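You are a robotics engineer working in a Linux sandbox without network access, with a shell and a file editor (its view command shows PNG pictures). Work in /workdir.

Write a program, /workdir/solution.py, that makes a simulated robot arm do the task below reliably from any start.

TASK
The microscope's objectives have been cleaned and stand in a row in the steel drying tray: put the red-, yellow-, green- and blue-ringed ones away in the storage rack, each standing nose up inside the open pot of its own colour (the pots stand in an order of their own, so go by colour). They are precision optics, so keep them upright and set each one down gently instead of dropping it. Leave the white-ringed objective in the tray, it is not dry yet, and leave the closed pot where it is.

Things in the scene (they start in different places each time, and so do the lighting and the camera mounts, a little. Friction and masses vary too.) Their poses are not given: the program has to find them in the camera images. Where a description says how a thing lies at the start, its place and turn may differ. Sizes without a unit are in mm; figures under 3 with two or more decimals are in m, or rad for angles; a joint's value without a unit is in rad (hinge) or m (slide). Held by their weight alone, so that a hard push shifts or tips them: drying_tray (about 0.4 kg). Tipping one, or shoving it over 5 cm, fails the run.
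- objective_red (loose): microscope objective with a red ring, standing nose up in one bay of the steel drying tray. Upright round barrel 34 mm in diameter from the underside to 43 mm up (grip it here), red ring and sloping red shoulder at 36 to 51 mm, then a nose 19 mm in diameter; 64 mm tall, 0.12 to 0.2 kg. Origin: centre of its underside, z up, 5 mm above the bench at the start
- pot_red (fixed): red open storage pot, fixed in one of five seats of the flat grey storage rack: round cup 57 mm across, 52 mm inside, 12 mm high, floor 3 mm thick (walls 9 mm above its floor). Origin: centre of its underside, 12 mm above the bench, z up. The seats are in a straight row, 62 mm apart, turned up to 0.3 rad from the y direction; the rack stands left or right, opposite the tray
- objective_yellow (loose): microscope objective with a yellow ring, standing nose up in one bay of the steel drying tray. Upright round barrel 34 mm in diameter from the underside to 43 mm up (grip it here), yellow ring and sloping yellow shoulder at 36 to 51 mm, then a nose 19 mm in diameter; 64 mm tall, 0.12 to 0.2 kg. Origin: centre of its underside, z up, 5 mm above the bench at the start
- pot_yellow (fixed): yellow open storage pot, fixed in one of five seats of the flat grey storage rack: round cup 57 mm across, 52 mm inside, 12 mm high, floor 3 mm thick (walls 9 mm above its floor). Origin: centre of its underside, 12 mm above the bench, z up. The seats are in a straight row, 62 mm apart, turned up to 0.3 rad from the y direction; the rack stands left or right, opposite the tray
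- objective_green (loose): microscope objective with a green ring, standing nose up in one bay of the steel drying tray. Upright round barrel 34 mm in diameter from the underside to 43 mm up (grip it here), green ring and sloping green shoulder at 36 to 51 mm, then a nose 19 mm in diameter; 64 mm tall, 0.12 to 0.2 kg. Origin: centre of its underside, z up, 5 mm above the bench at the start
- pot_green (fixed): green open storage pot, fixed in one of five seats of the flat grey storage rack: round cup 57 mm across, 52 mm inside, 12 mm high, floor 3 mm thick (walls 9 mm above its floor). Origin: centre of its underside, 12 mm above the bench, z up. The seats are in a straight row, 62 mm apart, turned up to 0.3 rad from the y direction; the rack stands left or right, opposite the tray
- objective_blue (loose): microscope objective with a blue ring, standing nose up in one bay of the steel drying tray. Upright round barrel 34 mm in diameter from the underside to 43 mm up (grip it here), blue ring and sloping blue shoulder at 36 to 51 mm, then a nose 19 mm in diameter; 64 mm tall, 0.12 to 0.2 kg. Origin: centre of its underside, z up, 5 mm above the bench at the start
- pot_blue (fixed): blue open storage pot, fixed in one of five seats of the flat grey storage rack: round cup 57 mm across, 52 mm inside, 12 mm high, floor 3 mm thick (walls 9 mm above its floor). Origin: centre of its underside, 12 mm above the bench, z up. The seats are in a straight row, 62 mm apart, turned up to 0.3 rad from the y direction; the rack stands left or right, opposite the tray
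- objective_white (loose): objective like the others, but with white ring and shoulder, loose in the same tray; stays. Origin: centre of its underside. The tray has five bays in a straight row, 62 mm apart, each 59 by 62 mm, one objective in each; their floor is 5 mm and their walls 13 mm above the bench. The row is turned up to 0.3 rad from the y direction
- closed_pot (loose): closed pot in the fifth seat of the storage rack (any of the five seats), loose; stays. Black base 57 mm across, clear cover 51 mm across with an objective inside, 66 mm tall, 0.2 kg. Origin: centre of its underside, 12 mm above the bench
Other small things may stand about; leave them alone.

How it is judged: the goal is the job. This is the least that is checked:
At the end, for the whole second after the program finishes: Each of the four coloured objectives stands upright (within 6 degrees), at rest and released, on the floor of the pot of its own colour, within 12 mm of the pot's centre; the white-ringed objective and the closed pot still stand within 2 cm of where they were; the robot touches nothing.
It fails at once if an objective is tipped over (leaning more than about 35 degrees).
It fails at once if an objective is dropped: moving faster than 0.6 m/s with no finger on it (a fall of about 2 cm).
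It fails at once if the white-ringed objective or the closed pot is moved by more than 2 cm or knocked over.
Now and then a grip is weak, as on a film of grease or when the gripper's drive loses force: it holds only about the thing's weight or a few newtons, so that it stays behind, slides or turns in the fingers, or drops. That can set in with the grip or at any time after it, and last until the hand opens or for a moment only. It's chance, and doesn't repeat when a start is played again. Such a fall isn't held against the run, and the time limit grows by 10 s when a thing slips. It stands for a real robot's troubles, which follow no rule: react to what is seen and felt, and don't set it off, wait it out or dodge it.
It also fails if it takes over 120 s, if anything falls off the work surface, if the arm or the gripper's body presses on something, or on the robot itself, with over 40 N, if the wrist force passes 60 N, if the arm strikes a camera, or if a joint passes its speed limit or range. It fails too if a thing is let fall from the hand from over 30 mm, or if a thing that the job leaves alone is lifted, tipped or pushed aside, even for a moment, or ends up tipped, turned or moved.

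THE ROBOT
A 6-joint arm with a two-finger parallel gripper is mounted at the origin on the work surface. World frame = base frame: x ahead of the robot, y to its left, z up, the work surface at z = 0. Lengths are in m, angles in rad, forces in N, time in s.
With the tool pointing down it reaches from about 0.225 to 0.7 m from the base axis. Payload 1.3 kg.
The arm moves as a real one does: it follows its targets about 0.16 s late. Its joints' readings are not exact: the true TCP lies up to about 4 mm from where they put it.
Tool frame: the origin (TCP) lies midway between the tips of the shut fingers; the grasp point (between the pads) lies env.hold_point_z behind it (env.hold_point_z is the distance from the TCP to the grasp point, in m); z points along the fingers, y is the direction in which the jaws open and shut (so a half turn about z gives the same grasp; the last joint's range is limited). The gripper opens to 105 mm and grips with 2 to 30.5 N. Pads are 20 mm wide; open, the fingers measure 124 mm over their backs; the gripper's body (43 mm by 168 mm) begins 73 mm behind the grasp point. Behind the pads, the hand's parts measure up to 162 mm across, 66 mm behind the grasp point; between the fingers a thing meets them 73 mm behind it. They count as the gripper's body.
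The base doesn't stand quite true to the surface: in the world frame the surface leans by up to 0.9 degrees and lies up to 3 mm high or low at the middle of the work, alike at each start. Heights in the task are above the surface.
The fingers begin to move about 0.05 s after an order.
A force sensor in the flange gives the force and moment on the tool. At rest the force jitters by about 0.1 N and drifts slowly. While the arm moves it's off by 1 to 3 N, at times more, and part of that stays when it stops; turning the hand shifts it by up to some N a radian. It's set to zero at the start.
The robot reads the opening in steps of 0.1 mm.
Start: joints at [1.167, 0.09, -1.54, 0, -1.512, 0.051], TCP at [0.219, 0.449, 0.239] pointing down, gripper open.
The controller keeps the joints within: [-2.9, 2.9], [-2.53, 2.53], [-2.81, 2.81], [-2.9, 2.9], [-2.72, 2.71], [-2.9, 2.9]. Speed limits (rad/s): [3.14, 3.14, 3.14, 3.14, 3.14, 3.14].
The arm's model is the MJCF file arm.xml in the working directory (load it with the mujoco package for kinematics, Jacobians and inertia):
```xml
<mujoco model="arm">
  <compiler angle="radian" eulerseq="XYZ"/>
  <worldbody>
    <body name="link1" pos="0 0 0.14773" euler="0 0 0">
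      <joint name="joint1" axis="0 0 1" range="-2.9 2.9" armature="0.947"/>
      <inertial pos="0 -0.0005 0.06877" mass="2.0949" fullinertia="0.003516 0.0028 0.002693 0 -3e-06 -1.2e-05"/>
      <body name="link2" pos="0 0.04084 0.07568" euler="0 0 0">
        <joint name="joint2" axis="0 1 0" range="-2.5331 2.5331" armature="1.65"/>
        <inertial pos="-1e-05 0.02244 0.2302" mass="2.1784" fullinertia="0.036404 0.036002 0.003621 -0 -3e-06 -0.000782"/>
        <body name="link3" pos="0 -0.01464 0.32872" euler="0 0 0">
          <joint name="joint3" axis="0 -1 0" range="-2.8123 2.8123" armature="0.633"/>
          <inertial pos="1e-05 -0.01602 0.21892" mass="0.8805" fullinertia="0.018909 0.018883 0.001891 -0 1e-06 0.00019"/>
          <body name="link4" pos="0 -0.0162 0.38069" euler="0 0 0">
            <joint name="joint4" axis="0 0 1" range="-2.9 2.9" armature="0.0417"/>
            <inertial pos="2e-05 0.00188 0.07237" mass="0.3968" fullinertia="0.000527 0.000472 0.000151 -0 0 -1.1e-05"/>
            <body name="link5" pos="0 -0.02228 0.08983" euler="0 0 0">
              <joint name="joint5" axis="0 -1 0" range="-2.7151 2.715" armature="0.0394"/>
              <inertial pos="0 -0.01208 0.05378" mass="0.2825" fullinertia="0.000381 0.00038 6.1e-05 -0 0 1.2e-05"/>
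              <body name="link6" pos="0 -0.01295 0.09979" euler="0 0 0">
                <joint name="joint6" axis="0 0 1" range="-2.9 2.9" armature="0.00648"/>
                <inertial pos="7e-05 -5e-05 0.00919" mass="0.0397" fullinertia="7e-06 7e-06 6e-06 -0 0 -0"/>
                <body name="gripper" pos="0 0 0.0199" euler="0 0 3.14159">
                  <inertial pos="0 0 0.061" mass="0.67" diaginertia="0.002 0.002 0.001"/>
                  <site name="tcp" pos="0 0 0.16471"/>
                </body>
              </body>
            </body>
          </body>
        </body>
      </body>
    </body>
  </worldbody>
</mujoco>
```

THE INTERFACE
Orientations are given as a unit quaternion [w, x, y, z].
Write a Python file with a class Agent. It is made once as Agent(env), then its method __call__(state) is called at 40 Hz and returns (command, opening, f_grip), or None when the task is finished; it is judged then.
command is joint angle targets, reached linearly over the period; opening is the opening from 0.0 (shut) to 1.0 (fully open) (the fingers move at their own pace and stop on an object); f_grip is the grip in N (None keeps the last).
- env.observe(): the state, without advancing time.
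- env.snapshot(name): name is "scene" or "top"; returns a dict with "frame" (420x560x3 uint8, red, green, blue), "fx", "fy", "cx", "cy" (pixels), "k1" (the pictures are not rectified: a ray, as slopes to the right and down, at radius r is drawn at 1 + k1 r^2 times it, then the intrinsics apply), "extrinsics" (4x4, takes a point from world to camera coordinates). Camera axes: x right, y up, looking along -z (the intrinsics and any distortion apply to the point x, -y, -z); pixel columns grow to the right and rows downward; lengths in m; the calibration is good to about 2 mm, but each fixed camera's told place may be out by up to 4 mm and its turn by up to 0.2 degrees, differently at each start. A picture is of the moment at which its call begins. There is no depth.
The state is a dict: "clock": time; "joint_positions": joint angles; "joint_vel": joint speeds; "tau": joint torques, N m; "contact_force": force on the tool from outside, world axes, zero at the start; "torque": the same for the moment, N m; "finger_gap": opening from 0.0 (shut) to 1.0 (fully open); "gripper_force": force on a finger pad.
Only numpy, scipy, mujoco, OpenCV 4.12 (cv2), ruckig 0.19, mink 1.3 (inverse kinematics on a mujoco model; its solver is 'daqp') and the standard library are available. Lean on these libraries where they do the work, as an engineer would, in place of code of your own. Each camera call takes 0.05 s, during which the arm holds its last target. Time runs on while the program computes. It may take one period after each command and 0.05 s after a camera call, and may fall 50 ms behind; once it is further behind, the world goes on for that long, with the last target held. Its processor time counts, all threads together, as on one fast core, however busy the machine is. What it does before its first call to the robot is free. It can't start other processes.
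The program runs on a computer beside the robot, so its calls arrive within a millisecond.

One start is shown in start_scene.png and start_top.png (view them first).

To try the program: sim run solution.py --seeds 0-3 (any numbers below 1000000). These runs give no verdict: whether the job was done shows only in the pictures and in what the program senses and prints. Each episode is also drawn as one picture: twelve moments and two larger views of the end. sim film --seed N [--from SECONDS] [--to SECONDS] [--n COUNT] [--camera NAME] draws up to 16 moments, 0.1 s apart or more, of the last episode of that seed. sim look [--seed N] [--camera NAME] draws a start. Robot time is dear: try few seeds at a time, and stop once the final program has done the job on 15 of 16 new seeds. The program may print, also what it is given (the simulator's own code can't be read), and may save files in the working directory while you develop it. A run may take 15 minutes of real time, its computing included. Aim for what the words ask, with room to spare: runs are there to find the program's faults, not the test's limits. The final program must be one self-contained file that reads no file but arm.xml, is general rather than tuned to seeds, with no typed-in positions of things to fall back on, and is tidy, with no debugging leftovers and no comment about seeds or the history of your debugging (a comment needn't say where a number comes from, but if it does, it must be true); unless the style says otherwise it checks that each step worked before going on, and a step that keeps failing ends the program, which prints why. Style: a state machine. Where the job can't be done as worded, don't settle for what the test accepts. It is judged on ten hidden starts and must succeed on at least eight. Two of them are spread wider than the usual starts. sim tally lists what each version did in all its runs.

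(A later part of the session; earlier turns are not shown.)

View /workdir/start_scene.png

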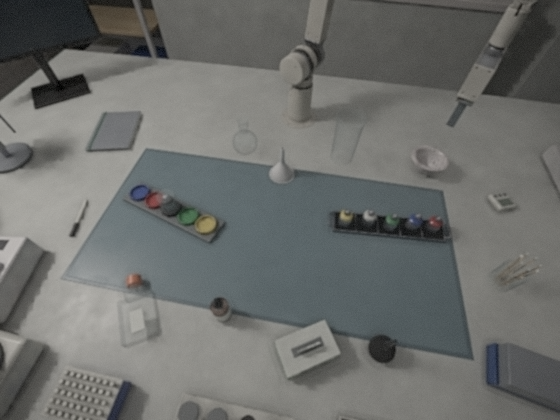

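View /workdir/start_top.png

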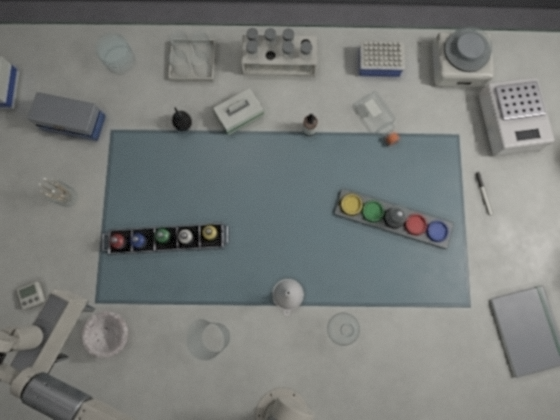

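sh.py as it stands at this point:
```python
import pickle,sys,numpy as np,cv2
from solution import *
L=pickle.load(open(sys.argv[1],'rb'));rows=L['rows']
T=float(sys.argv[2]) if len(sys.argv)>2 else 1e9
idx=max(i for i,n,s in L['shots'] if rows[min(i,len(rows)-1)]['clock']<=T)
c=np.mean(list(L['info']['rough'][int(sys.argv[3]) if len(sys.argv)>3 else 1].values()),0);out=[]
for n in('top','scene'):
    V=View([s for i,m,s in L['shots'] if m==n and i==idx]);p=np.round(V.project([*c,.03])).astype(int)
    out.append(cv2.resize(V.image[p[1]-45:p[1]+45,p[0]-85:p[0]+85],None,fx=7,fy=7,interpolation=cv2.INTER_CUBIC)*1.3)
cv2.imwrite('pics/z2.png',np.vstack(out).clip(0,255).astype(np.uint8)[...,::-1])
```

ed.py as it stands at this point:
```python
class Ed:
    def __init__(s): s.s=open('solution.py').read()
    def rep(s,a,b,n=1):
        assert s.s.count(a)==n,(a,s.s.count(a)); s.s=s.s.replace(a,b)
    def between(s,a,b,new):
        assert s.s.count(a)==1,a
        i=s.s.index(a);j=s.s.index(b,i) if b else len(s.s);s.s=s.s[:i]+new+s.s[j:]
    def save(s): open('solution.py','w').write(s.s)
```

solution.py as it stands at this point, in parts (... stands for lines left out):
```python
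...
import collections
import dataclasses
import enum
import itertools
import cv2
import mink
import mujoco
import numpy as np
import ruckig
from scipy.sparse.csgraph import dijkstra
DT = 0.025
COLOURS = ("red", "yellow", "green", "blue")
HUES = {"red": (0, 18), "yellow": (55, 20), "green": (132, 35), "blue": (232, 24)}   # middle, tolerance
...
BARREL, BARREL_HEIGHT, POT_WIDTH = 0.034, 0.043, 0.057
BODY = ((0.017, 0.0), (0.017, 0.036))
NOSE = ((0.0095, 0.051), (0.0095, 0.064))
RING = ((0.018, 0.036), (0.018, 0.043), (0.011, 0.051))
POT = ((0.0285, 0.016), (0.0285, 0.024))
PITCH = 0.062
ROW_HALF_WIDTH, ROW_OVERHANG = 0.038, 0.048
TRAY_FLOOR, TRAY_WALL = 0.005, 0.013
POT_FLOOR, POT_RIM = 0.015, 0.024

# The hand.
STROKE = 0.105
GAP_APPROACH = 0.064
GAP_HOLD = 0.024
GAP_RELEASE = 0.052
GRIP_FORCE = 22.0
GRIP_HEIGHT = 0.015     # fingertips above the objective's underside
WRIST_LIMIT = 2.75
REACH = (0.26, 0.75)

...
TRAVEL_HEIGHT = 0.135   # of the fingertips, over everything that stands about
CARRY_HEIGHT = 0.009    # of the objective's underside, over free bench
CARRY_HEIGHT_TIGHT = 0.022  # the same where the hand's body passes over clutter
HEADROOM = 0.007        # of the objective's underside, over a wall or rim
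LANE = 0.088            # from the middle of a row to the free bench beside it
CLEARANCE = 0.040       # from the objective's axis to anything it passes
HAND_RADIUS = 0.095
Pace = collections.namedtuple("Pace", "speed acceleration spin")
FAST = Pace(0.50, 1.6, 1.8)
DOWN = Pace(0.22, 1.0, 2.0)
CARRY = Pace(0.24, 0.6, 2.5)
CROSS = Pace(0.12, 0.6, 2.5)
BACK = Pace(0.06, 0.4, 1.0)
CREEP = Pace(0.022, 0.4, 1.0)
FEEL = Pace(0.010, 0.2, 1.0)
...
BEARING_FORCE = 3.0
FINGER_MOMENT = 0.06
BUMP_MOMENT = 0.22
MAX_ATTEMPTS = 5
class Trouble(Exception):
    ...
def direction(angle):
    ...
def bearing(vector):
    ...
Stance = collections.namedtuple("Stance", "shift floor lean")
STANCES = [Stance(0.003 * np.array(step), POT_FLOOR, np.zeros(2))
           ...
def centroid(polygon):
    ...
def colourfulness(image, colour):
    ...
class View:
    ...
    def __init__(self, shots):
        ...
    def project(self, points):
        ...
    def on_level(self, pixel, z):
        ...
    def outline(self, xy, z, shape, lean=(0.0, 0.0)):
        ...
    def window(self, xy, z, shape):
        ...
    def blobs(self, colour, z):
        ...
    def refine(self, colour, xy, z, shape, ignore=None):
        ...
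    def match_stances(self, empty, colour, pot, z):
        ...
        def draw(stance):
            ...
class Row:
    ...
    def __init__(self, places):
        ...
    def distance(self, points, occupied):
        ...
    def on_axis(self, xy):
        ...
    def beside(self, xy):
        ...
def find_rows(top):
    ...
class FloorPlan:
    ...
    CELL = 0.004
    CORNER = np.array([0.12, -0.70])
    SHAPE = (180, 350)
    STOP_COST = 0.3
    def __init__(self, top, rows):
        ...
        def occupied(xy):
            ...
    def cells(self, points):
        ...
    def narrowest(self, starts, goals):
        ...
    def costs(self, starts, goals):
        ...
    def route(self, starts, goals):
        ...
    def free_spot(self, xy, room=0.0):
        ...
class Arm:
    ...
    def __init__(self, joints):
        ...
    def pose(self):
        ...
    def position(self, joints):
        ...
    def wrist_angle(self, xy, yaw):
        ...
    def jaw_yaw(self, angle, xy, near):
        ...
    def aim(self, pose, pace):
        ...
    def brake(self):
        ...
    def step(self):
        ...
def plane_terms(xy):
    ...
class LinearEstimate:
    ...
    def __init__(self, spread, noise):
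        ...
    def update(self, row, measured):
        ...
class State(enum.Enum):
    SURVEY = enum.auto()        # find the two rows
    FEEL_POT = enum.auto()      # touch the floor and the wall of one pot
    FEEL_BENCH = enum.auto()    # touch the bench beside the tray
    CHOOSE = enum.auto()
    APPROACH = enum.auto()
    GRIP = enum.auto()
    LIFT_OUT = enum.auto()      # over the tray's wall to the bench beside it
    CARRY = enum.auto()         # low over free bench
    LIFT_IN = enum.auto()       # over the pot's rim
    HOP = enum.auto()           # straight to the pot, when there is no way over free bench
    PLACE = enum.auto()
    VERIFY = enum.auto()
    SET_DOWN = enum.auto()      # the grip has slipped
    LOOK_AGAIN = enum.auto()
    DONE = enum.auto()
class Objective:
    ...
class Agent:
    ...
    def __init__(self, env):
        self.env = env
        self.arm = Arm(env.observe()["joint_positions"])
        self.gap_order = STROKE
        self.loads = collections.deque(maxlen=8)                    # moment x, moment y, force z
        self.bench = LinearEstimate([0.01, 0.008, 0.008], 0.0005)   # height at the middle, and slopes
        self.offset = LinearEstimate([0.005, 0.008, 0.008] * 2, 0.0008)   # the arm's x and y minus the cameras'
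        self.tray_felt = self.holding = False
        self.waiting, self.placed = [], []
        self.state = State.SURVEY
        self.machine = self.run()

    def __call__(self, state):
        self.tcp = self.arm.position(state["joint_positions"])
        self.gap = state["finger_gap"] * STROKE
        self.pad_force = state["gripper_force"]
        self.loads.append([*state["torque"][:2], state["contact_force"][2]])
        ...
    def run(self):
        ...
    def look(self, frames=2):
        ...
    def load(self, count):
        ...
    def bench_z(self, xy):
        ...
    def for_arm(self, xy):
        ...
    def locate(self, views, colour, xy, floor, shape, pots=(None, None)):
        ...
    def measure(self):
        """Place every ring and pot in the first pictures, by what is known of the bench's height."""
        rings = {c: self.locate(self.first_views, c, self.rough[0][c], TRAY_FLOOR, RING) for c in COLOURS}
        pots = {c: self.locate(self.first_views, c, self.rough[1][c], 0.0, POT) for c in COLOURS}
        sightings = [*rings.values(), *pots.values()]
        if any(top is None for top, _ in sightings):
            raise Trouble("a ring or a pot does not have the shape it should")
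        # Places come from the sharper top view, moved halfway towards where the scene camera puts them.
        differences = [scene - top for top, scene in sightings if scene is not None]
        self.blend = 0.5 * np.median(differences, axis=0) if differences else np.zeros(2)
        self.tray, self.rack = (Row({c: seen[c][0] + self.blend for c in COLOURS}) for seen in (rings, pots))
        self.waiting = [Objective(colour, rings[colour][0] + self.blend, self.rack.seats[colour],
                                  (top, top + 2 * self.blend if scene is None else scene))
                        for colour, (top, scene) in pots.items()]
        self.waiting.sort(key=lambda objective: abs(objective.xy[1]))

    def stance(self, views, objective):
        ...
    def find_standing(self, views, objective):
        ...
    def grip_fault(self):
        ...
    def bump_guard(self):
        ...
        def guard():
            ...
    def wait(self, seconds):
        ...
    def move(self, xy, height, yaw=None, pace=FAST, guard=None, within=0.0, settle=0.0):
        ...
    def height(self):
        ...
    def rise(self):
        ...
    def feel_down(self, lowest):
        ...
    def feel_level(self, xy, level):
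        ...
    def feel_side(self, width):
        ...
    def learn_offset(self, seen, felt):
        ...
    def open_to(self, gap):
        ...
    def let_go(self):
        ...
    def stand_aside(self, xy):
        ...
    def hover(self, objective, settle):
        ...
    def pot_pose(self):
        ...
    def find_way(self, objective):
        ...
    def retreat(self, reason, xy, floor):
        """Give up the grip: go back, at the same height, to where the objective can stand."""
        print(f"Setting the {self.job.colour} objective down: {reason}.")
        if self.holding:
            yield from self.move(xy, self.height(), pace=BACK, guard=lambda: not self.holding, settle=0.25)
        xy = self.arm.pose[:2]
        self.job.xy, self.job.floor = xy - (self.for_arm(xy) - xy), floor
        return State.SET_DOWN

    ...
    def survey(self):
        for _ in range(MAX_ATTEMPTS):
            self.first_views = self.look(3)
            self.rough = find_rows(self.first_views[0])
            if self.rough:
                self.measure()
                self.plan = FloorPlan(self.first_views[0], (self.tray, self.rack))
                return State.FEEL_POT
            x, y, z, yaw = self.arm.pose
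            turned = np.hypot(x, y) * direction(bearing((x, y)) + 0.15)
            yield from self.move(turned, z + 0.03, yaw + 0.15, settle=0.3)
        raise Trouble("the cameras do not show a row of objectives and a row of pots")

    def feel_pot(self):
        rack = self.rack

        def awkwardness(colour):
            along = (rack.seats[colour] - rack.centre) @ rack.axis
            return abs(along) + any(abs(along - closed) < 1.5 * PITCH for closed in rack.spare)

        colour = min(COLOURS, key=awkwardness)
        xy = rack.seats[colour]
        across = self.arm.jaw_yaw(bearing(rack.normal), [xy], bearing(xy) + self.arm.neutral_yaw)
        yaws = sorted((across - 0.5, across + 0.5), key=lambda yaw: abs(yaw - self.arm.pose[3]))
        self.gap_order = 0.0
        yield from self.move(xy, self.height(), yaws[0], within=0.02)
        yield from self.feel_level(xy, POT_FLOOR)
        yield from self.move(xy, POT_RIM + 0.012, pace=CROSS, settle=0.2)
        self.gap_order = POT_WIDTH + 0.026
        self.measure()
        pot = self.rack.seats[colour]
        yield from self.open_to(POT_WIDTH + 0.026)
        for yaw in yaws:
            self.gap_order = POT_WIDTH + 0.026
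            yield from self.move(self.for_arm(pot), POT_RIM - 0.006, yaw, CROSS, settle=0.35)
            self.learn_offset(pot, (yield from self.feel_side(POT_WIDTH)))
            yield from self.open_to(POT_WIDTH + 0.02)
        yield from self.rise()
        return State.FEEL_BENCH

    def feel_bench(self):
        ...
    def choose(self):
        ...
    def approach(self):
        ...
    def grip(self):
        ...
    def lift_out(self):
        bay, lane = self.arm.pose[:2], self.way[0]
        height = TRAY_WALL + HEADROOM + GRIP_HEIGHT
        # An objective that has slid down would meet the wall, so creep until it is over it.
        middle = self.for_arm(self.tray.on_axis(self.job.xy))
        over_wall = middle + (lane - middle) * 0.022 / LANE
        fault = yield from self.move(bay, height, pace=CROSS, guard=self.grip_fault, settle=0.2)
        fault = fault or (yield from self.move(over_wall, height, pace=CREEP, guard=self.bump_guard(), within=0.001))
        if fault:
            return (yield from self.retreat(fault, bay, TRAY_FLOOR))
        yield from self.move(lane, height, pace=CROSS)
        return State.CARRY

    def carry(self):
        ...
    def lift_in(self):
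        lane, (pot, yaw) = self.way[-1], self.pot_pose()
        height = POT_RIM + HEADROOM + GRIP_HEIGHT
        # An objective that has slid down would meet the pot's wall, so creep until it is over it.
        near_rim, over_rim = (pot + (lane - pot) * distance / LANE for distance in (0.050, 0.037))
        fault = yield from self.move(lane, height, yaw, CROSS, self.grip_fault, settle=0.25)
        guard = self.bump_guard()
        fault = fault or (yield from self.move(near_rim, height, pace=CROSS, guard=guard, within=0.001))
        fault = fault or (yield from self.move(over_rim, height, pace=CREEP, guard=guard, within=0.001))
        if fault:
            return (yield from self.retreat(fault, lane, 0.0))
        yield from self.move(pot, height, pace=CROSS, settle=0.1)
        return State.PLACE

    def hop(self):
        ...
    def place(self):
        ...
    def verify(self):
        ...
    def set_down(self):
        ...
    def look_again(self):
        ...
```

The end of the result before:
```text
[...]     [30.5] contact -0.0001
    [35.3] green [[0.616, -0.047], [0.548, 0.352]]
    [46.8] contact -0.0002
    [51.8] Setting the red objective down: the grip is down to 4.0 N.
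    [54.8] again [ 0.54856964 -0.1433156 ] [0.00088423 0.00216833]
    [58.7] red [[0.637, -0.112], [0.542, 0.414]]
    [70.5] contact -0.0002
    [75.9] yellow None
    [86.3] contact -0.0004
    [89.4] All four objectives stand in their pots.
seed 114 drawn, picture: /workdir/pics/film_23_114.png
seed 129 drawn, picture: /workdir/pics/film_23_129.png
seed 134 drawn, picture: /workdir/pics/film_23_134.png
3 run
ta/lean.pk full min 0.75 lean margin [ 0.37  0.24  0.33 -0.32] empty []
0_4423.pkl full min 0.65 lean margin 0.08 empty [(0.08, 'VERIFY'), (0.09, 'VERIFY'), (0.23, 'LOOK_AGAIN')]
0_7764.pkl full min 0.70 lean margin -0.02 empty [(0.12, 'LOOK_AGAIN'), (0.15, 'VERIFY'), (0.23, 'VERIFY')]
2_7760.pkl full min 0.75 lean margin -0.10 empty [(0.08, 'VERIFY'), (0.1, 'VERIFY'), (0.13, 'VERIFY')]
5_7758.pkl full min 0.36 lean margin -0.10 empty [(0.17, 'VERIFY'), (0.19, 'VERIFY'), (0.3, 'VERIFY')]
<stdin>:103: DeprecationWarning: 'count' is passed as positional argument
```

```bash
cd /workdir; python pl.py data/r*7758.pkl.rows 62 73; python sh.py data/r*7758.pkl 200
```

View /workdir/pics/z.png

View /workdir/pics/film_23_114.png

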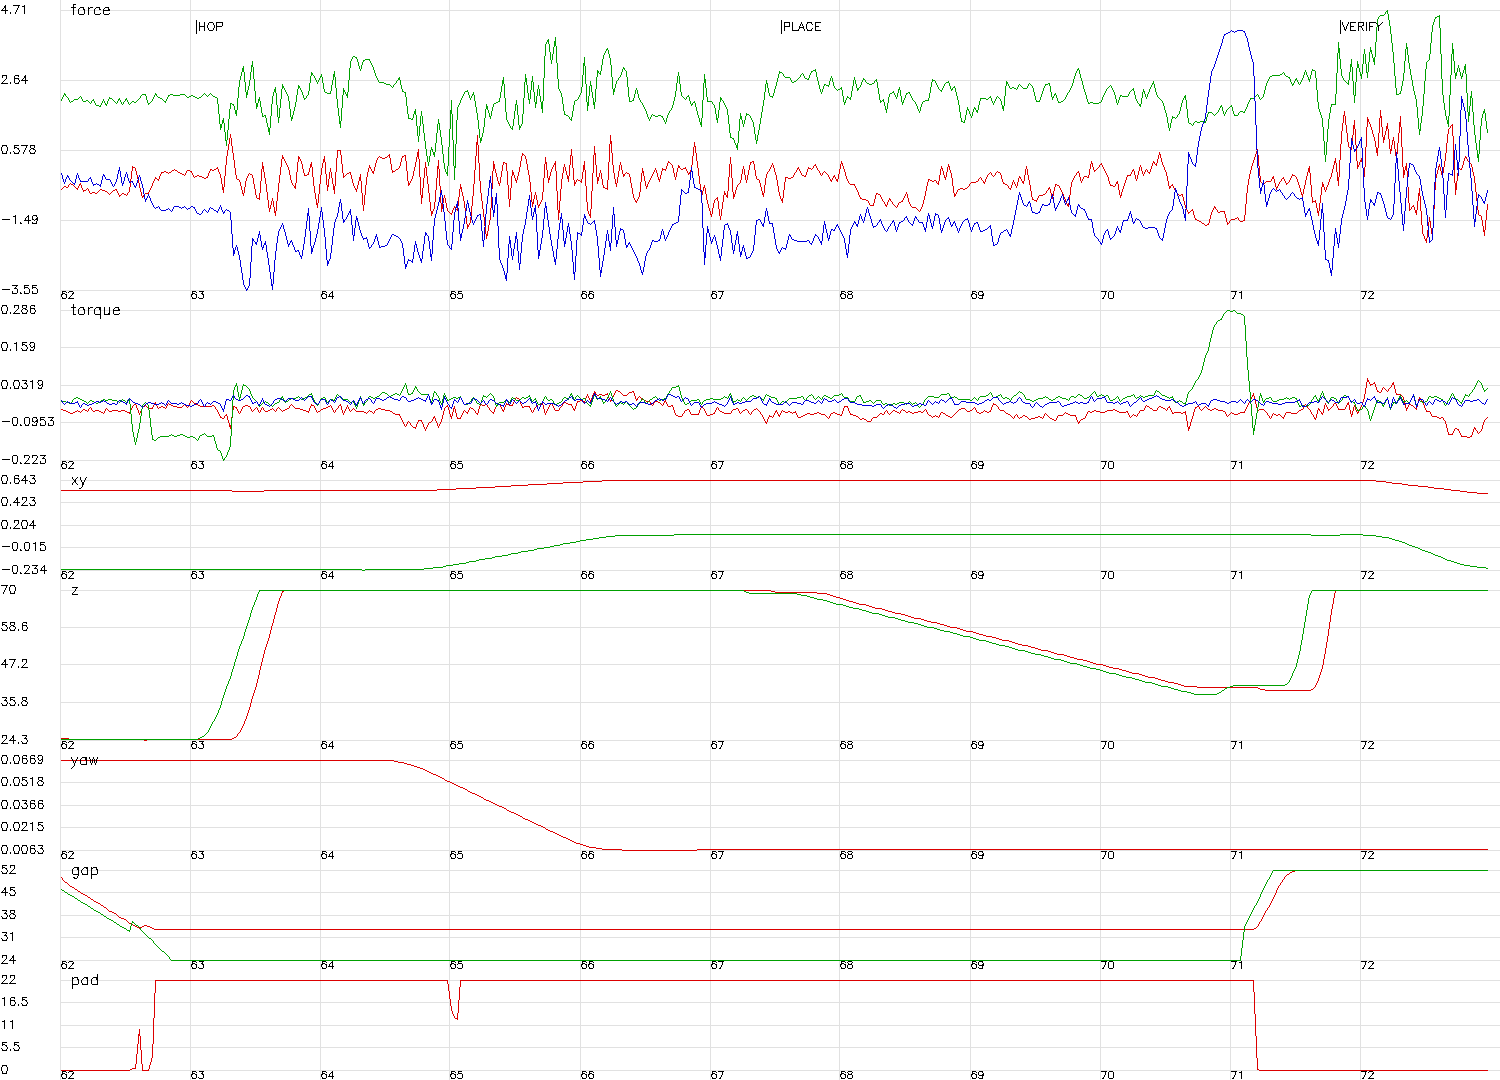

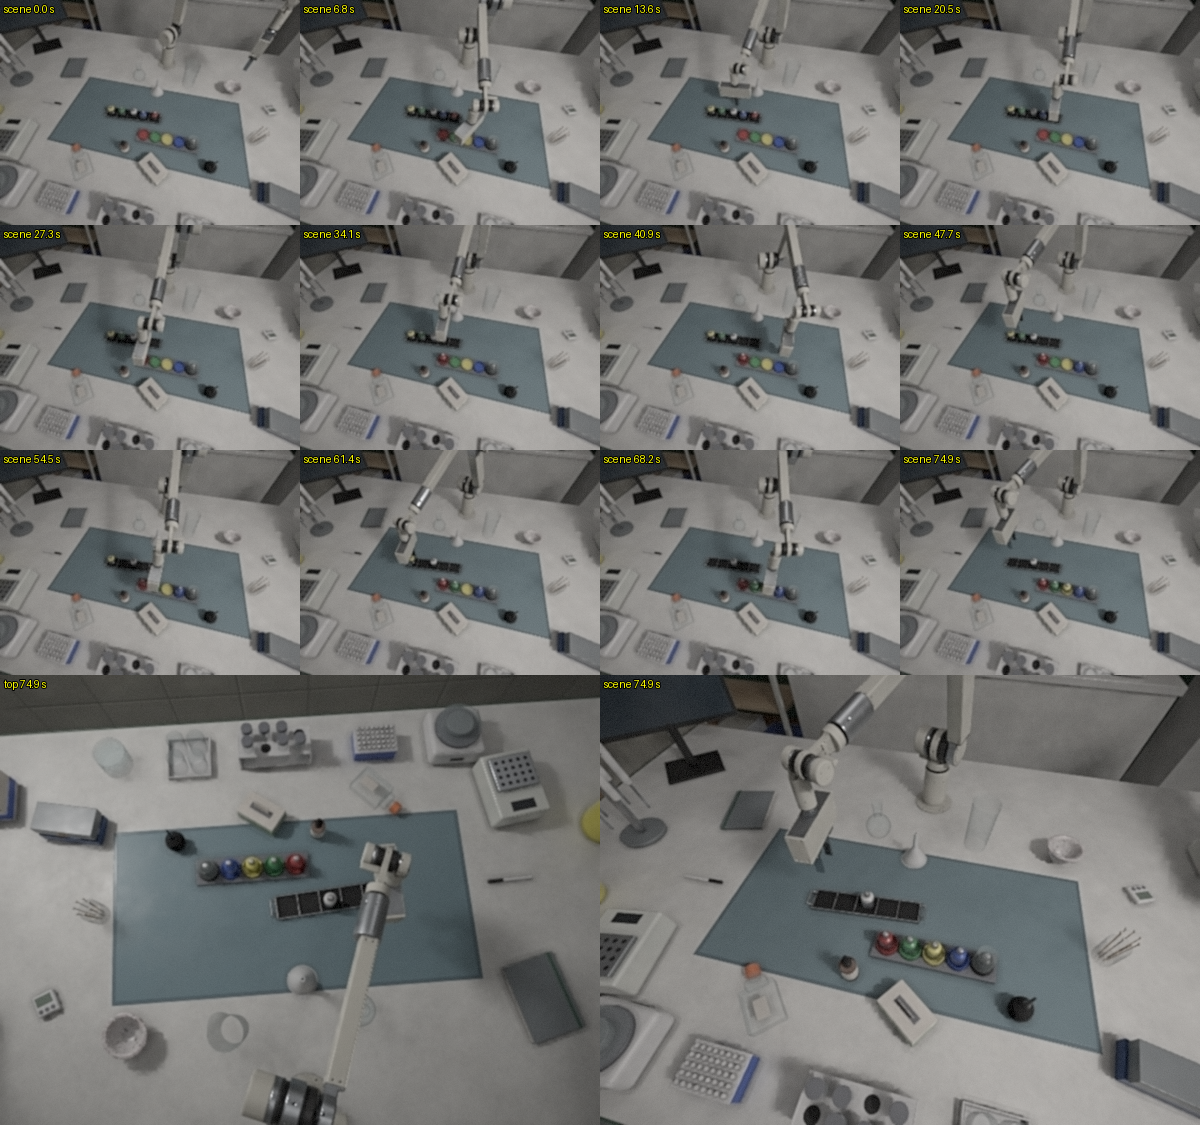

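```bash
cd /workdir; python - <<'E'
import re
from ed import Ed
e=Ed();rep,between=e.rep,e.between
e.s=''.join(l for l in e.s.splitlines(True) if not re.match(r'\s*print\((\"(match|again|bench|felt|contact)\"|job\.colour|\(1e3)',l))
rep('''        yield from self.move(lane, height, pace=CROSS)
        return State.CARRY
''','''        fault = yield from self.move(lane, height, pace=CROSS, guard=self.grip_fault)
        if fault:
            return (yield from self.retreat(fault, lane, 0.0))
        return State.CARRY
''')
rep('''        yield from self.move(pot, height, pace=CROSS, settle=0.1)
''','''        # Past the rim the nearest place to stand is the pot itself, so a failing grip only slows the hand.
        if (yield from self.move(pot, height, pace=CROSS, guard=self.grip_fault, settle=0.1)):
            yield from self.move(pot, height, pace=CAREFUL, settle=0.1)
''')
e.s=e.s.replace("BACK","CAREFUL")
rep('"""Give up the grip: go back, at the same height, to where the objective can stand."""','"""Give up the grip: go, at the same height, to where the objective can stand."""')
rep('''by what is known of the bench's height."""''','''by what is known of the bench's height; True if done."""''')
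rep('''            raise Trouble("a ring or a pot does not have the shape it should")
''','''            return False
''')
rep('''        self.waiting.sort(key=lambda objective: abs(objective.xy[1]))
''','''        self.waiting.sort(key=lambda objective: abs(objective.xy[1]))
        return True
''')
rep('''            if self.rough:
                self.measure()
''','''            if self.rough and self.measure():
''')
rep('''        self.gap_order = POT_WIDTH + 0.026
        self.measure()
        pot = self.rack.seats[colour]
        yield from self.open_to(POT_WIDTH + 0.026)
        for yaw in yaws:
            self.gap_order = POT_WIDTH + 0.026
            yield''','''        if not self.measure():
            raise Trouble("the rings and pots do not fit the height at which the pot's floor was felt")
        pot = self.rack.seats[colour]
        yield from self.open_to(GAP_POT)
        for yaw in yaws:
            yield''')
rep("self.open_to(POT_WIDTH + 0.02)","self.open_to(GAP_POT)")
rep("GAP_HOLD = 0.024","GAP_POT = 0.083\nGAP_HOLD = 0.024")
between("        self.gap_order = STROKE\n","        self.state = State.SURVEY",'''        self.gap_order = STROKE
        # What is sensed.
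        self.tcp = self.gap = self.pad_force = None
        self.loads = collections.deque(maxlen=8)    # moment x, moment y, force z
        # What is known of the scene. The estimates are planes over xy, see plane_terms.
        self.first_views = self.rough = self.blend = self.tray = self.rack = self.plan = None
        self.bench = LinearEstimate([0.01, 0.008, 0.008], 0.0005)           # its z
        self.offset = LinearEstimate([0.005, 0.008, 0.008] * 2, 0.0008)     # the arm's x, y minus the cameras'
        self.tray_felt = False
        # The job, and the objective in hand; `hang` is how far its underside is below the fingertips.
        self.waiting, self.placed = [], []
        self.job = self.grip_yaw = self.hang = self.way = None
        self.holding = False
''')
e.save()
E
cat solution.py; awk 'length>120' solution.py; python -m pyflakes solution.py 2>&1 | head
```

```text
"""Put four microscope objectives from the drying tray into the pots of their colours.

Both cameras find the objectives and the pots. The fingers then feel for one pot, the bench and each
barrel, which tells how far the cameras and the arm disagree at the rack and at the tray. Each
objective is carried just above the bench with the jaws along the way, so that one that slips stays
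upright between the fingers; it is then set down, looked for and gripped afresh.
"""
import collections
import dataclasses
import enum
import itertools

import cv2
import mink
import mujoco
import numpy as np
import ruckig
from scipy.sparse.csgraph import dijkstra

DT = 0.025
COLOURS = ("red", "yellow", "green", "blue")
HUES = {"red": (0, 18), "yellow": (55, 20), "green": (132, 35), "blue": (232, 24)}   # middle, tolerance

# The things. Round shapes are (radius, height) pairs; heights of places are above the bench.
BARREL, BARREL_HEIGHT, POT_WIDTH = 0.034, 0.043, 0.057
BODY = ((0.017, 0.0), (0.017, 0.036))
NOSE = ((0.0095, 0.051), (0.0095, 0.064))
RING = ((0.018, 0.036), (0.018, 0.043), (0.011, 0.051))
POT = ((0.0285, 0.016), (0.0285, 0.024))
PITCH = 0.062
ROW_HALF_WIDTH, ROW_OVERHANG = 0.038, 0.048
TRAY_FLOOR, TRAY_WALL = 0.005, 0.013
POT_FLOOR, POT_RIM = 0.015, 0.024

# The hand.
STROKE = 0.105
GAP_APPROACH = 0.064
GAP_POT = 0.083
GAP_HOLD = 0.024
GAP_RELEASE = 0.052
GRIP_FORCE = 22.0
GRIP_HEIGHT = 0.015     # fingertips above the objective's underside
WRIST_LIMIT = 2.75
REACH = (0.26, 0.75)

# The ways.
TRAVEL_HEIGHT = 0.135   # of the fingertips, over everything that stands about
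CARRY_HEIGHT = 0.009    # of the objective's underside, over free bench
CARRY_HEIGHT_TIGHT = 0.022  # the same where the hand's body passes over clutter
HEADROOM = 0.007        # of the objective's underside, over a wall or rim
LANE = 0.088            # from the middle of a row to the free bench beside it
CLEARANCE = 0.040       # from the objective's axis to anything it passes
HAND_RADIUS = 0.095

Pace = collections.namedtuple("Pace", "speed acceleration spin")
FAST = Pace(0.50, 1.6, 1.8)
DOWN = Pace(0.22, 1.0, 2.0)
CARRY = Pace(0.24, 0.6, 2.5)
CROSS = Pace(0.12, 0.6, 2.5)
CAREFUL = Pace(0.06, 0.4, 1.0)
CREEP = Pace(0.022, 0.4, 1.0)
FEEL = Pace(0.010, 0.2, 1.0)

# What counts as touching: a force from below (N), and a moment from a sideways push on the fingers (N m).
BEARING_FORCE = 3.0
FINGER_MOMENT = 0.06
BUMP_MOMENT = 0.22

MAX_ATTEMPTS = 5


class Trouble(Exception):
    """The job cannot go on."""


def direction(angle):
    return np.array([np.cos(angle), np.sin(angle)])


def bearing(vector):
    return np.arctan2(vector[1], vector[0])


# ------------------------------------------------------------------------------------------ seeing

# The ways an objective can be in a pot: upright on its floor, or leaning inward with one edge on its rim.
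Stance = collections.namedtuple("Stance", "shift floor lean")
STANCES = [Stance(0.003 * np.array(step), POT_FLOOR, np.zeros(2))
           for step in itertools.product(range(-3, 4), repeat=2) if np.hypot(*step) < 3.2]
STANCES += [Stance(shift * direction(angle), POT_FLOOR + BARREL / 2 * np.sin(lean), -lean * direction(angle))
            for angle in np.arange(12) * np.pi / 6 for shift, lean in ((0.012, 0.3), (0.019, 0.4))]


def centroid(polygon):
    """Centre and area of a polygon."""
    m = cv2.moments(polygon.astype(np.float32))
    return np.array([m["m10"], m["m01"]]) / max(m["m00"], 1e-9), m["m00"]


def colourfulness(image, colour):
    """Per pixel, by how much the colour's channels lead the others; zero where another colour wins."""
    r, g, b = cv2.split(image)
    lead = {"red": r - np.maximum(g, b), "yellow": np.minimum(r, g) - b,
            "green": g - np.maximum(r, b), "blue": b - np.maximum(r, g)}
    return np.maximum(lead[colour], 0) * (lead[colour] >= np.max(list(lead.values()), axis=0))


class View:
    """A picture, averaged over a few frames, with its camera model."""

    def __init__(self, shots):
        shot = shots[0]
        self.image = np.mean([s["frame"] for s in shots], axis=0, dtype=np.float32)
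        self.matrix = np.array([[shot["fx"], 0, shot["cx"]], [0, shot["fy"], shot["cy"]], [0, 0, 1.0]])
        self.distortion = np.array([shot["k1"], 0.0, 0.0, 0.0])
        pose = np.diag([1.0, -1.0, -1.0]) @ np.asarray(shot["extrinsics"])[:3]
        self.rotation, self.translation = pose[:, :3], pose[:, 3]
        self.eye = -self.rotation.T @ self.translation

    def project(self, points):
        local = np.asarray(points) @ self.rotation.T + self.translation
        slope = local[..., :2] / local[..., 2:]
        slope *= 1 + self.distortion[0] * np.sum(slope ** 2, axis=-1, keepdims=True)
        return slope * np.diag(self.matrix)[:2] + self.matrix[:2, 2]

    def on_level(self, pixel, z):
        """The xy at which a pixel's ray passes height z."""
        slope = cv2.undistortPoints(np.array([[pixel]], float), self.matrix, self.distortion)[0, 0]
        ray = self.rotation.T @ np.append(slope, 1.0)
        return (self.eye + ray * (z - self.eye[2]) / ray[2])[:2]

    def outline(self, xy, z, shape, lean=(0.0, 0.0)):
        """Outline in the picture of a round shape whose top leans by the xy vector `lean`, in rad."""
        rim = np.vstack([direction(np.linspace(0, 2 * np.pi, 24, endpoint=False)), np.zeros(24)]).T
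        points = np.vstack([r * rim + [0, 0, h] for r, h in shape])
        points = points @ cv2.Rodrigues(np.array([-lean[1], lean[0], 0.0]))[0].T + [*xy, z]
        return cv2.convexHull(self.project(points).astype(np.float32))[:, 0]

    def window(self, xy, z, shape):
        """Lowest and highest pixel of a box round a shape."""
        outline = self.outline(xy, z, shape)
        box = np.array([np.floor(outline.min(axis=0)), np.ceil(outline.max(axis=0)) + 1])
        return np.clip(box, 0, self.image.shape[1::-1]).astype(int)

    def blobs(self, colour, z):
        """Place, at height z, and area, in rings, of each patch of a colour within the arm's reach."""
        image = cv2.GaussianBlur(self.image, (0, 0), 0.7)
        hue, _, value = cv2.split(cv2.cvtColor(image, cv2.COLOR_RGB2HSV))
        middle, tolerance = HUES[colour]
        strength = colourfulness(image, colour) / (value + 90) * (np.abs((hue - middle + 180) % 360 - 180) < tolerance)
        found = []
        # Faint levels find rings in shade or glare; strong ones part a patch from surroundings of like hue.
        for level in (0.04, 0.06, 0.09, 0.13):
            contours, _ = cv2.findContours((strength > level).astype(np.uint8), cv2.RETR_LIST, cv2.CHAIN_APPROX_SIMPLE)
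            for contour in contours:
                pixel, area = centroid(cv2.convexHull(contour))
                if area < 30:
                    continue
                xy = self.on_level(pixel, z)
                size = area / centroid(self.outline(xy, 0.0, RING))[1]
                new = all(np.linalg.norm(xy - other) > 0.02 for other, _ in found)
                if new and 0.4 < size < 4 and np.linalg.norm(xy) < REACH[1] + 0.05:
                    found.append((xy, size))
        return found

    def refine(self, colour, xy, z, shape, ignore=None):
        """Exact place of a coloured shape that stands near xy at height z, or None if it isn't there.

        `ignore` is an outline within which the colour belongs to something else.
        """
        zoom = 4
        low, high = self.window(xy, z, [(r + 0.018, h) for r, h in shape])
        if (high - low < 4).any():
            return None
        patch = cv2.resize(self.image[low[1]:high[1], low[0]:high[0]], None, fx=zoom, fy=zoom,
                           interpolation=cv2.INTER_CUBIC)
        score = colourfulness(patch, colour)
        if ignore is not None:
            cv2.fillConvexPoly(score, np.round((ignore - low + 0.5) * zoom).astype(np.int32), 0)
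        level = max(0.5 * np.percentile(score, 95), 5)
        count, labels, stats, _ = cv2.connectedComponentsWithStats((score > level).astype(np.uint8))
        if count < 2:
            return None
        areas = stats[1:, cv2.CC_STAT_AREA]
        mask = np.isin(labels, 1 + np.flatnonzero(areas > 0.25 * areas.max())).astype(np.uint8)
        pixel, area = centroid(cv2.convexHull(cv2.findNonZero(mask)))
        model_pixel, model_area = centroid(self.outline(xy, z, shape))
        if not 0.6 < area / zoom ** 2 / model_area < 1.6:
            return None
        middle = z + shape[1][1]
        return xy + self.on_level((pixel + 0.5) / zoom - 0.5 + low, middle) - self.on_level(model_pixel, middle)

    def match_stances(self, empty, colour, pot, z):
        """How well each of STANCES explains the change in a pot since the view `empty`, from -1 to 1."""
        zoom = 4
        low, high = self.window(pot, z, ((0.036, 0.012), (0.036, 0.07)))
        now, before = (colourfulness(view.image[low[1]:high[1], low[0]:high[0]], colour).ravel()
                       for view in (self, empty))

        def draw(stance):
            layers = [(self.outline(pot, z, POT), 1)]
            if stance:
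                layers += [(self.outline(pot + stance.shift, z + stance.floor, shape, stance.lean), coloured)
                           for shape, coloured in ((BODY, 0), (RING, 1), (NOSE, 0))]
            canvas = np.zeros(zoom * (high - low)[::-1], np.float32)
            for outline, coloured in layers:
                cv2.fillConvexPoly(canvas, np.round((outline - low + 0.5) * zoom - 0.5).astype(np.int32), coloured)
            small = cv2.resize(canvas, None, fx=1 / zoom, fy=1 / zoom, interpolation=cv2.INTER_AREA)
            return cv2.GaussianBlur(small, (0, 0), 1.3).ravel()

        bare = draw(None)
        expected = np.array([draw(stance) - bare for stance in STANCES])
        seen = (now - before) * (bare @ bare) / max(before @ bare, 1.0)
        # A shadow dims the whole pot alike, so that part of the change counts for nothing.
        dimming = before / max(np.linalg.norm(before), 1.0)
        expected, seen = expected - np.outer(expected @ dimming, dimming), seen - (seen @ dimming) * dimming
        size = np.linalg.norm(expected, axis=1)
        return expected @ seen / size / np.hypot(np.linalg.norm(seen), 0.3 * size)


class Row:
    """Evenly spaced seats, fitted to four of five things that stand in a straight row."""

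    def __init__(self, places):
        points = np.array(list(places.values()))
        self.centre = points.mean(axis=0)
        axis = np.linalg.svd(points - self.centre)[2][0]
        self.axis = axis if axis[1] > 0 else -axis
        self.normal = np.array([self.axis[1], -self.axis[0]])
        along = (points - self.centre) @ self.axis
        order = np.argsort(np.argsort(along))
        layouts = [np.array((0,) + rest)[order] for rest in itertools.combinations(range(1, 5), 3)]
        index = min(layouts, key=lambda i: np.std(along - PITCH * i))
        along = PITCH * (index - index.mean())
        seats = self.centre + np.outer(along, self.axis)
        self.seats = dict(zip(places, seats))
        self.misfit = np.linalg.norm(seats - points, axis=1).max()
        self.span = along.min(), along.max()
        # Where along the row the fifth seat may be: in the gap, or at either end if there is no gap.
        self.spare = [PITCH * (i - index.mean()) for i in range(index.max() - 4, 5) if i not in index]

    def distance(self, points, occupied):
        """Distance of points from the row's tray or rack; occupied(xy) tells if anything stands at xy."""
        # A spare seat is judged by its far half, which the tray's handle doesn't reach.
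        seats = [*self.span, *(s for s in self.spare if occupied(self.centre + (s + np.sign(s) * 0.025) * self.axis))]
        along, across = (points - self.centre) @ self.axis, (points - self.centre) @ self.normal
        beyond = np.maximum(min(seats) - along, along - max(seats)) - ROW_OVERHANG
        return np.hypot(np.maximum(beyond, 0), np.maximum(np.abs(across) - ROW_HALF_WIDTH, 0))

    def on_axis(self, xy):
        return self.centre + self.axis * ((xy - self.centre) @ self.axis)

    def beside(self, xy):
        """The points on either side of a seat from which it is entered."""
        return [self.on_axis(xy) + side * LANE * self.normal for side in (1, -1)]


def find_rows(top):
    """Rough places of the four objectives and of the four pots, or None if either row isn't seen."""
    rows = []
    for blobs in itertools.product(*(top.blobs(colour, 0.035) for colour in COLOURS)):
        places = {colour: xy for colour, (xy, _) in zip(COLOURS, blobs)}
        row = Row(places)
        if row.misfit < 0.02 and row.axis[1] > 0.5:
            rows.append((row.misfit, np.mean([size for _, size in blobs]), places))
    rows.sort(key=lambda entry: entry[0])
    for first, second in itertools.combinations(rows, 2):
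        if all(np.linalg.norm(first[2][c] - second[2][c]) > PITCH for c in COLOURS):
            return [places for _, _, places in sorted((first, second), key=lambda entry: entry[1])]
    return None


class FloorPlan:
    """Where the bench is free: away from the tray, the rack and whatever else the top camera shows."""

    CELL = 0.004
    CORNER = np.array([0.12, -0.70])
    SHAPE = (180, 350)
    STOP_COST = 0.3

    def __init__(self, top, rows):
        self.grid = self.CORNER + self.CELL * np.stack(np.indices(self.SHAPE), axis=-1)
        pixels = top.project(np.dstack([self.grid, np.zeros(self.SHAPE)])).astype(np.float32)
        plan = np.log(cv2.GaussianBlur(cv2.remap(top.image, pixels, None, cv2.INTER_LINEAR), (0, 0), 0.8) + 10)
        edges = cv2.morphologyEx(plan, cv2.MORPH_GRADIENT, np.ones((3, 3))).max(axis=2) > 0.14

        def occupied(xy):
            return edges[np.linalg.norm(self.grid - xy, axis=-1) < 0.025].mean() > 0.08

        to_rows = np.min([row.distance(self.grid, occupied) for row in rows], axis=0)
        edges &= to_rows > 0.035    # edges close to a row are its own, or those of its shadows
        # The mat's long straight borders fence the way, but need no room for the hand.
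        borders = np.max([cv2.morphologyEx(edges.astype(np.uint8), cv2.MORPH_OPEN, np.ones(line))
                          for line in ((1, 45), (45, 1))], axis=0)
        clutter = edges & (cv2.dilate(borders, np.ones((5, 5))) == 0)
        to_edges, to_clutter = (self.CELL * cv2.distanceTransform((~mask).astype(np.uint8), cv2.DIST_L2, 5)
                                for mask in (edges, clutter))
        # `room` is for the hand, `clearance` for the objective; the end of the arm's reach counts as clutter.
        radius = np.linalg.norm(self.grid, axis=-1)
        self.room = np.minimum(to_clutter, REACH[1] + CLEARANCE + 0.01 - radius)
        self.clearance = np.min([to_rows, to_edges, self.room - 0.01], axis=0) * (radius > REACH[0])
        self.corners = self.grid[::6, ::6][self.clearance[::6, ::6] > CLEARANCE]
        self.links = self.costs(self.corners, self.corners)

    def cells(self, points):
        index = np.clip(np.round((points - self.CORNER) / self.CELL).astype(int), 0, np.array(self.SHAPE) - 1)
< truncated lines 307-646 >
... direction(self.arm.pose[3]), self.load(6)
        while self.gap > width + 0.001 and self.gap_order > width - 0.008 and self.pad_force < 0.5 * GRIP_FORCE:
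            self.gap_order -= (0.05 if self.gap_order > width + 0.014 else 0.025) * DT
            yield True
            moment = self.load(1) - rest
            push = np.array([-moment[1], moment[0]]) @ jaws
            if abs(push) > FINGER_MOMENT and self.pad_force > 0.05:
                self.gap_order = self.gap + 0.002
                return self.tcp[:2] + np.sign(push) * (self.gap - width) / 2 * jaws
        return self.tcp[:2]

    def learn_offset(self, seen, felt):
        """Learn from a centre that was felt along the jaws how far the cameras and the arm disagree."""
        jaws = direction(self.arm.pose[3])
        self.offset.update(np.kron(jaws, plane_terms(seen)), (felt - seen) @ jaws)

    def open_to(self, gap):
        self.gap_order = gap
        for _ in range(round(3.0 / DT)):
            if self.gap > gap - 0.004:
                return
            yield True
        raise Trouble("the fingers do not open")

    def let_go(self):
        if self.holding:
            self.holding = False
            for gap in np.linspace(BARREL, GAP_RELEASE, 10):
                self.gap_order = gap
                yield True
        yield from self.open_to(self.gap_order)
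        yield from self.rise()

    def stand_aside(self, xy):
        """Take the hand to the other half of the bench from xy, out of the cameras' way."""
        spot = np.array([np.mean(REACH), -np.copysign(0.22, xy[1])])
        yaw = self.arm.pose[3]
        yield from self.move(spot, TRAVEL_HEIGHT, self.arm.jaw_yaw(yaw, [spot], yaw), settle=0.2)

    def hover(self, objective, settle):
        """Go over an objective, the jaws across its row and turned so that they can stay so at its pot."""
        row = self.tray if objective.floor == TRAY_FLOOR else self.rack
        xy = self.for_arm(objective.xy)
        yaw = self.grip_yaw = self.arm.jaw_yaw(bearing(row.normal), [xy, objective.pot], self.arm.pose[3])
        if not self.tray_felt:
            yaw = min(yaw - 0.6, yaw + 0.6, key=lambda slanted: self.arm.wrist_angle(xy, slanted))
        self.gap_order = GAP_APPROACH
        yield from self.move(xy, TRAVEL_HEIGHT, yaw, settle=settle)

    def pot_pose(self):
        """Place and yaw of the hand over the pot."""
        xy = self.for_arm(self.job.pot)
        return xy, self.arm.jaw_yaw(bearing(self.rack.normal), [xy], self.grip_yaw)

    def find_way(self, objective):
        """The arm's corners over free bench, up to the point beside the objective's pot; or None."""
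        if objective.floor >= POT_FLOOR:
            return None
        in_tray = objective.floor == TRAY_FLOOR
        starts = self.tray.beside(objective.xy) if in_tray else [self.plan.free_spot(objective.xy)]
        way = self.plan.route(starts, self.rack.beside(objective.pot))
        if way is None:
            return None
        return np.array([self.for_arm(corner) for corner in (way if in_tray else [objective.xy, *way])])

    def retreat(self, reason, xy, floor):
        """Give up the grip: go, at the same height, to where the objective can stand."""
        print(f"Setting the {self.job.colour} objective down: {reason}.")
        if self.holding:
            yield from self.move(xy, self.height(), pace=CAREFUL, guard=lambda: not self.holding, settle=0.25)
        xy = self.arm.pose[:2]
        self.job.xy, self.job.floor = xy - (self.for_arm(xy) - xy), floor
        return State.SET_DOWN

    # ---- states

    def survey(self):
        for _ in range(MAX_ATTEMPTS):
            self.first_views = self.look(3)
            self.rough = find_rows(self.first_views[0])
            if self.rough and self.measure():
                self.plan = FloorPlan(self.first_views[0], (self.tray, self.rack))
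                return State.FEEL_POT
            x, y, z, yaw = self.arm.pose
            turned = np.hypot(x, y) * direction(bearing((x, y)) + 0.15)
            yield from self.move(turned, z + 0.03, yaw + 0.15, settle=0.3)
        raise Trouble("the cameras do not show a row of objectives and a row of pots")

    def feel_pot(self):
        rack = self.rack

        def awkwardness(colour):
            along = (rack.seats[colour] - rack.centre) @ rack.axis
            return abs(along) + any(abs(along - closed) < 1.5 * PITCH for closed in rack.spare)

        colour = min(COLOURS, key=awkwardness)
        xy = rack.seats[colour]
        across = self.arm.jaw_yaw(bearing(rack.normal), [xy], bearing(xy) + self.arm.neutral_yaw)
        yaws = sorted((across - 0.5, across + 0.5), key=lambda yaw: abs(yaw - self.arm.pose[3]))
        self.gap_order = 0.0
        yield from self.move(xy, self.height(), yaws[0], within=0.02)
        yield from self.feel_level(xy, POT_FLOOR)
        yield from self.move(xy, POT_RIM + 0.012, pace=CROSS, settle=0.2)
        if not self.measure():
            raise Trouble("the rings and pots do not fit the height at which the pot's floor was felt")
        pot = self.rack.seats[colour]
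        yield from self.open_to(GAP_POT)
        for yaw in yaws:
            yield from self.move(self.for_arm(pot), POT_RIM - 0.006, yaw, CROSS, settle=0.35)
            self.learn_offset(pot, (yield from self.feel_side(POT_WIDTH)))
            yield from self.open_to(GAP_POT)
        yield from self.rise()
        return State.FEEL_BENCH

    def feel_bench(self):
        self.gap_order = 0.0
        xy = self.plan.free_spot(self.tray.centre, HAND_RADIUS)
        yaw = self.arm.jaw_yaw(bearing(self.tray.axis), [xy], self.arm.pose[3])
        yield from self.move(xy, TRAVEL_HEIGHT, yaw, within=0.015)
        yield from self.feel_level(xy, 0.0)
        yield from self.rise()
        return State.CHOOSE

    def choose(self):
        yield True
        if not self.waiting:
            return State.DONE
        self.job = self.waiting.pop(0)
        return State.APPROACH

    def approach(self):
        job = self.job
        job.attempts += 1
        if job.attempts > MAX_ATTEMPTS:
            raise Trouble(f"the {job.colour} objective is not in its pot after {MAX_ATTEMPTS} attempts")
        yield from self.hover(job, settle=0.05)
        xy, rest = self.arm.pose[:2], self.load(4)[2]
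        blocked = yield from self.move(xy, job.floor + GRIP_HEIGHT, pace=DOWN, settle=0.3,
                                       guard=lambda: self.load(2)[2] - rest > 3 * BEARING_FORCE)
        if blocked:
            print(f"The fingers met something on the way down to the {job.colour} objective.")
            yield from self.rise()
            return State.LOOK_AGAIN
        return State.GRIP

    def grip(self):
        job = self.job
        height = job.floor + GRIP_HEIGHT
        if not self.tray_felt:
            # A first touch with the jaws aslant, so that the barrel is felt from two directions.
            self.learn_offset(job.xy, (yield from self.feel_side(BARREL)))
            yield from self.open_to(GAP_RELEASE)
            yield from self.move(self.for_arm(job.xy), height, self.grip_yaw, CROSS, settle=0.3)
            self.tray_felt = True
        centre = yield from self.feel_side(BARREL)
        if job.floor < POT_FLOOR:
            self.learn_offset(job.xy, centre)
            sideways = direction(self.grip_yaw + np.pi / 2)
            centre = centre + sideways * ((self.for_arm(job.xy) - centre) @ sideways)
        if np.linalg.norm(centre - self.tcp[:2]) > 0.0012:
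            self.gap_order = self.gap + 0.002
            yield from self.move(centre, height, pace=CROSS, settle=0.25)
        while self.gap_order > GAP_HOLD:
            self.gap_order = max(self.gap_order - 0.04 * DT, GAP_HOLD)
            yield True
        self.holding = True
        yield from self.wait(0.15)
        self.hang = self.tcp[2] - self.bench_z(self.tcp) - job.floor
        fault = self.grip_fault()
        if fault:
            return (yield from self.retreat(fault, self.arm.pose[:2], job.floor))
        self.way = self.find_way(job)
        if self.way is None:
            return State.HOP
        return State.LIFT_OUT if job.floor == TRAY_FLOOR else State.CARRY

    def lift_out(self):
        bay, lane = self.arm.pose[:2], self.way[0]
        height = TRAY_WALL + HEADROOM + GRIP_HEIGHT
        # An objective that has slid down would meet the wall, so creep until it is over it.
        middle = self.for_arm(self.tray.on_axis(self.job.xy))
        over_wall = middle + (lane - middle) * 0.022 / LANE
        fault = yield from self.move(bay, height, pace=CROSS, guard=self.grip_fault, settle=0.2)
        fault = fault or (yield from self.move(over_wall, height, pace=CREEP, guard=self.bump_guard(), within=0.001))
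        if fault:
            return (yield from self.retreat(fault, bay, TRAY_FLOOR))
        fault = yield from self.move(lane, height, pace=CROSS, guard=self.grip_fault)
        if fault:
            return (yield from self.retreat(fault, lane, 0.0))
        return State.CARRY

    def carry(self):
        room, _ = self.plan.narrowest(self.way[:-1], self.way[1:])
        height = GRIP_HEIGHT + (CARRY_HEIGHT if room.min() > HAND_RADIUS - 0.01 else CARRY_HEIGHT_TIGHT)
        for leg, (start, goal) in enumerate(itertools.pairwise(self.way)):
            yaw, fault = self.arm.pose[3], None
            if np.linalg.norm(goal - start) > 0.03:
                yaw = self.arm.jaw_yaw(bearing(goal - start), [start, goal], (yaw + self.grip_yaw) / 2)
            if leg == 0 or abs(yaw - self.arm.pose[3]) > 0.3:
                fault = yield from self.move(start, height, yaw, CROSS, self.grip_fault, settle=0.15)
            fault = fault or (yield from self.move(goal, height, yaw, CARRY, self.bump_guard(), within=0.002))
            if fault:
                return (yield from self.retreat(fault, self.arm.pose[:2], 0.0))
        return State.LIFT_IN

    def lift_in(self):
        lane, (pot, yaw) = self.way[-1], self.pot_pose()
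        height = POT_RIM + HEADROOM + GRIP_HEIGHT
        # An objective that has slid down would meet the pot's wall, so creep until it is over it.
        near_rim, over_rim = (pot + (lane - pot) * distance / LANE for distance in (0.050, 0.037))
        fault = yield from self.move(lane, height, yaw, CROSS, self.grip_fault, settle=0.25)
        guard = self.bump_guard()
        fault = fault or (yield from self.move(near_rim, height, pace=CROSS, guard=guard, within=0.001))
        fault = fault or (yield from self.move(over_rim, height, pace=CREEP, guard=guard, within=0.001))
        if fault:
            return (yield from self.retreat(fault, lane, 0.0))
        # Past the rim the nearest place to stand is the pot itself, so a failing grip only slows the hand.
        if (yield from self.move(pot, height, pace=CROSS, guard=self.grip_fault, settle=0.1)):
            yield from self.move(pot, height, pace=CAREFUL, settle=0.1)
        return State.PLACE

    def hop(self):
        pot, yaw = self.pot_pose()
        height = POT_RIM + HEADROOM + GRIP_HEIGHT if self.job.floor >= POT_FLOOR else TRAVEL_HEIGHT
        fault = yield from self.move(self.arm.pose[:2], height, pace=CROSS, guard=self.grip_fault, settle=0.15)
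        if fault:
            return (yield from self.retreat(fault, self.arm.pose[:2], self.job.floor))
        # On the way there is nowhere to set it down, so only its loss stops the arm.
        for level, pace in ((height, CARRY), (min(height, POT_FLOOR + BARREL_HEIGHT + HEADROOM), CROSS)):
            if (yield from self.move(pot, level, yaw, pace, guard=lambda: not self.holding, settle=0.15)):
                return (yield from self.retreat(self.grip_fault(), pot, 0.0))
        return State.PLACE

    def place(self):
        yield from self.wait(0.1)
        touch = yield from self.feel_down(POT_RIM + 0.001)
        early = -np.inf if touch is None else touch - POT_FLOOR - self.hang
        if early > 0.006 and self.way is not None:
            yield from self.move(self.arm.pose[:2], touch + POT_RIM - POT_FLOOR + HEADROOM, pace=CROSS, settle=0.2)
            return (yield from self.retreat("it touches down too early", self.way[-1], 0.0))
        self.job.seated = abs(early) < 0.003
        yield from self.let_go()
        self.placed.append(self.job)
        return State.VERIFY

    def verify(self):
        """Look at the pots on the way to the next objective; in doubt, look again with the hand well aside."""
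        unsure = list(self.placed)
        vantages = [self.hover(self.waiting[0], settle=0.1)] if self.waiting else []
        for go_to_vantage in [*vantages, self.stand_aside(self.rack.centre)]:
            yield from go_to_vantage
            views = self.look()
            stances = {objective: self.stance(views, objective) for objective in unsure}
            unsure = [objective for objective, stance in stances.items() if not stance or stance.lean.any()]
            if not unsure:
                return State.CHOOSE
        self.job = job = unsure[0]
        self.placed.remove(job)
        stance = stances[job]
        if not stance:
            print(f"The {job.colour} objective is not in its pot.")
            job.xy = job.pot
            return State.LOOK_AGAIN
        print(f"The {job.colour} objective leans on the rim of its pot.")
        job.xy = job.pot + stance.shift + stance.lean * (GRIP_HEIGHT + self.env.hold_point_z)
        job.floor = stance.floor
        return State.APPROACH

    def set_down(self):
        # However far it has slid down in the pads, it can't touch the floor before this height.
        safe = self.job.floor + BARREL_HEIGHT + HEADROOM
        if self.holding and self.height() > safe:
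            yield from self.move(self.arm.pose[:2], safe, pace=CROSS, guard=lambda: not self.holding, settle=0.2)
        if self.holding:
            yield from self.feel_down(self.job.floor + GRIP_HEIGHT - 0.002)
        yield from self.let_go()
        return State.LOOK_AGAIN

    def look_again(self):
        job = self.job
        yield from self.stand_aside(job.xy)
        views = self.look()
        found = self.find_standing(views, job)
        if found:
            job.xy, job.floor = found
            job.seated = False
            if job.floor == TRAY_FLOOR:     # the tray may have been nudged
                for other in self.waiting:
                    top, _ = self.locate(views, other.colour, other.xy - self.blend, other.floor, RING)
                    other.xy = other.xy if top is None else top + self.blend
            return State.APPROACH
        job.attempts += 1
        yield from self.stand_aside(self.rack.centre)
        if job.attempts > MAX_ATTEMPTS or not self.stance(self.look(), job):
            raise Trouble(f"the {job.colour} objective is nowhere seen standing")
        self.placed.append(job)
        return State.VERIFY
```

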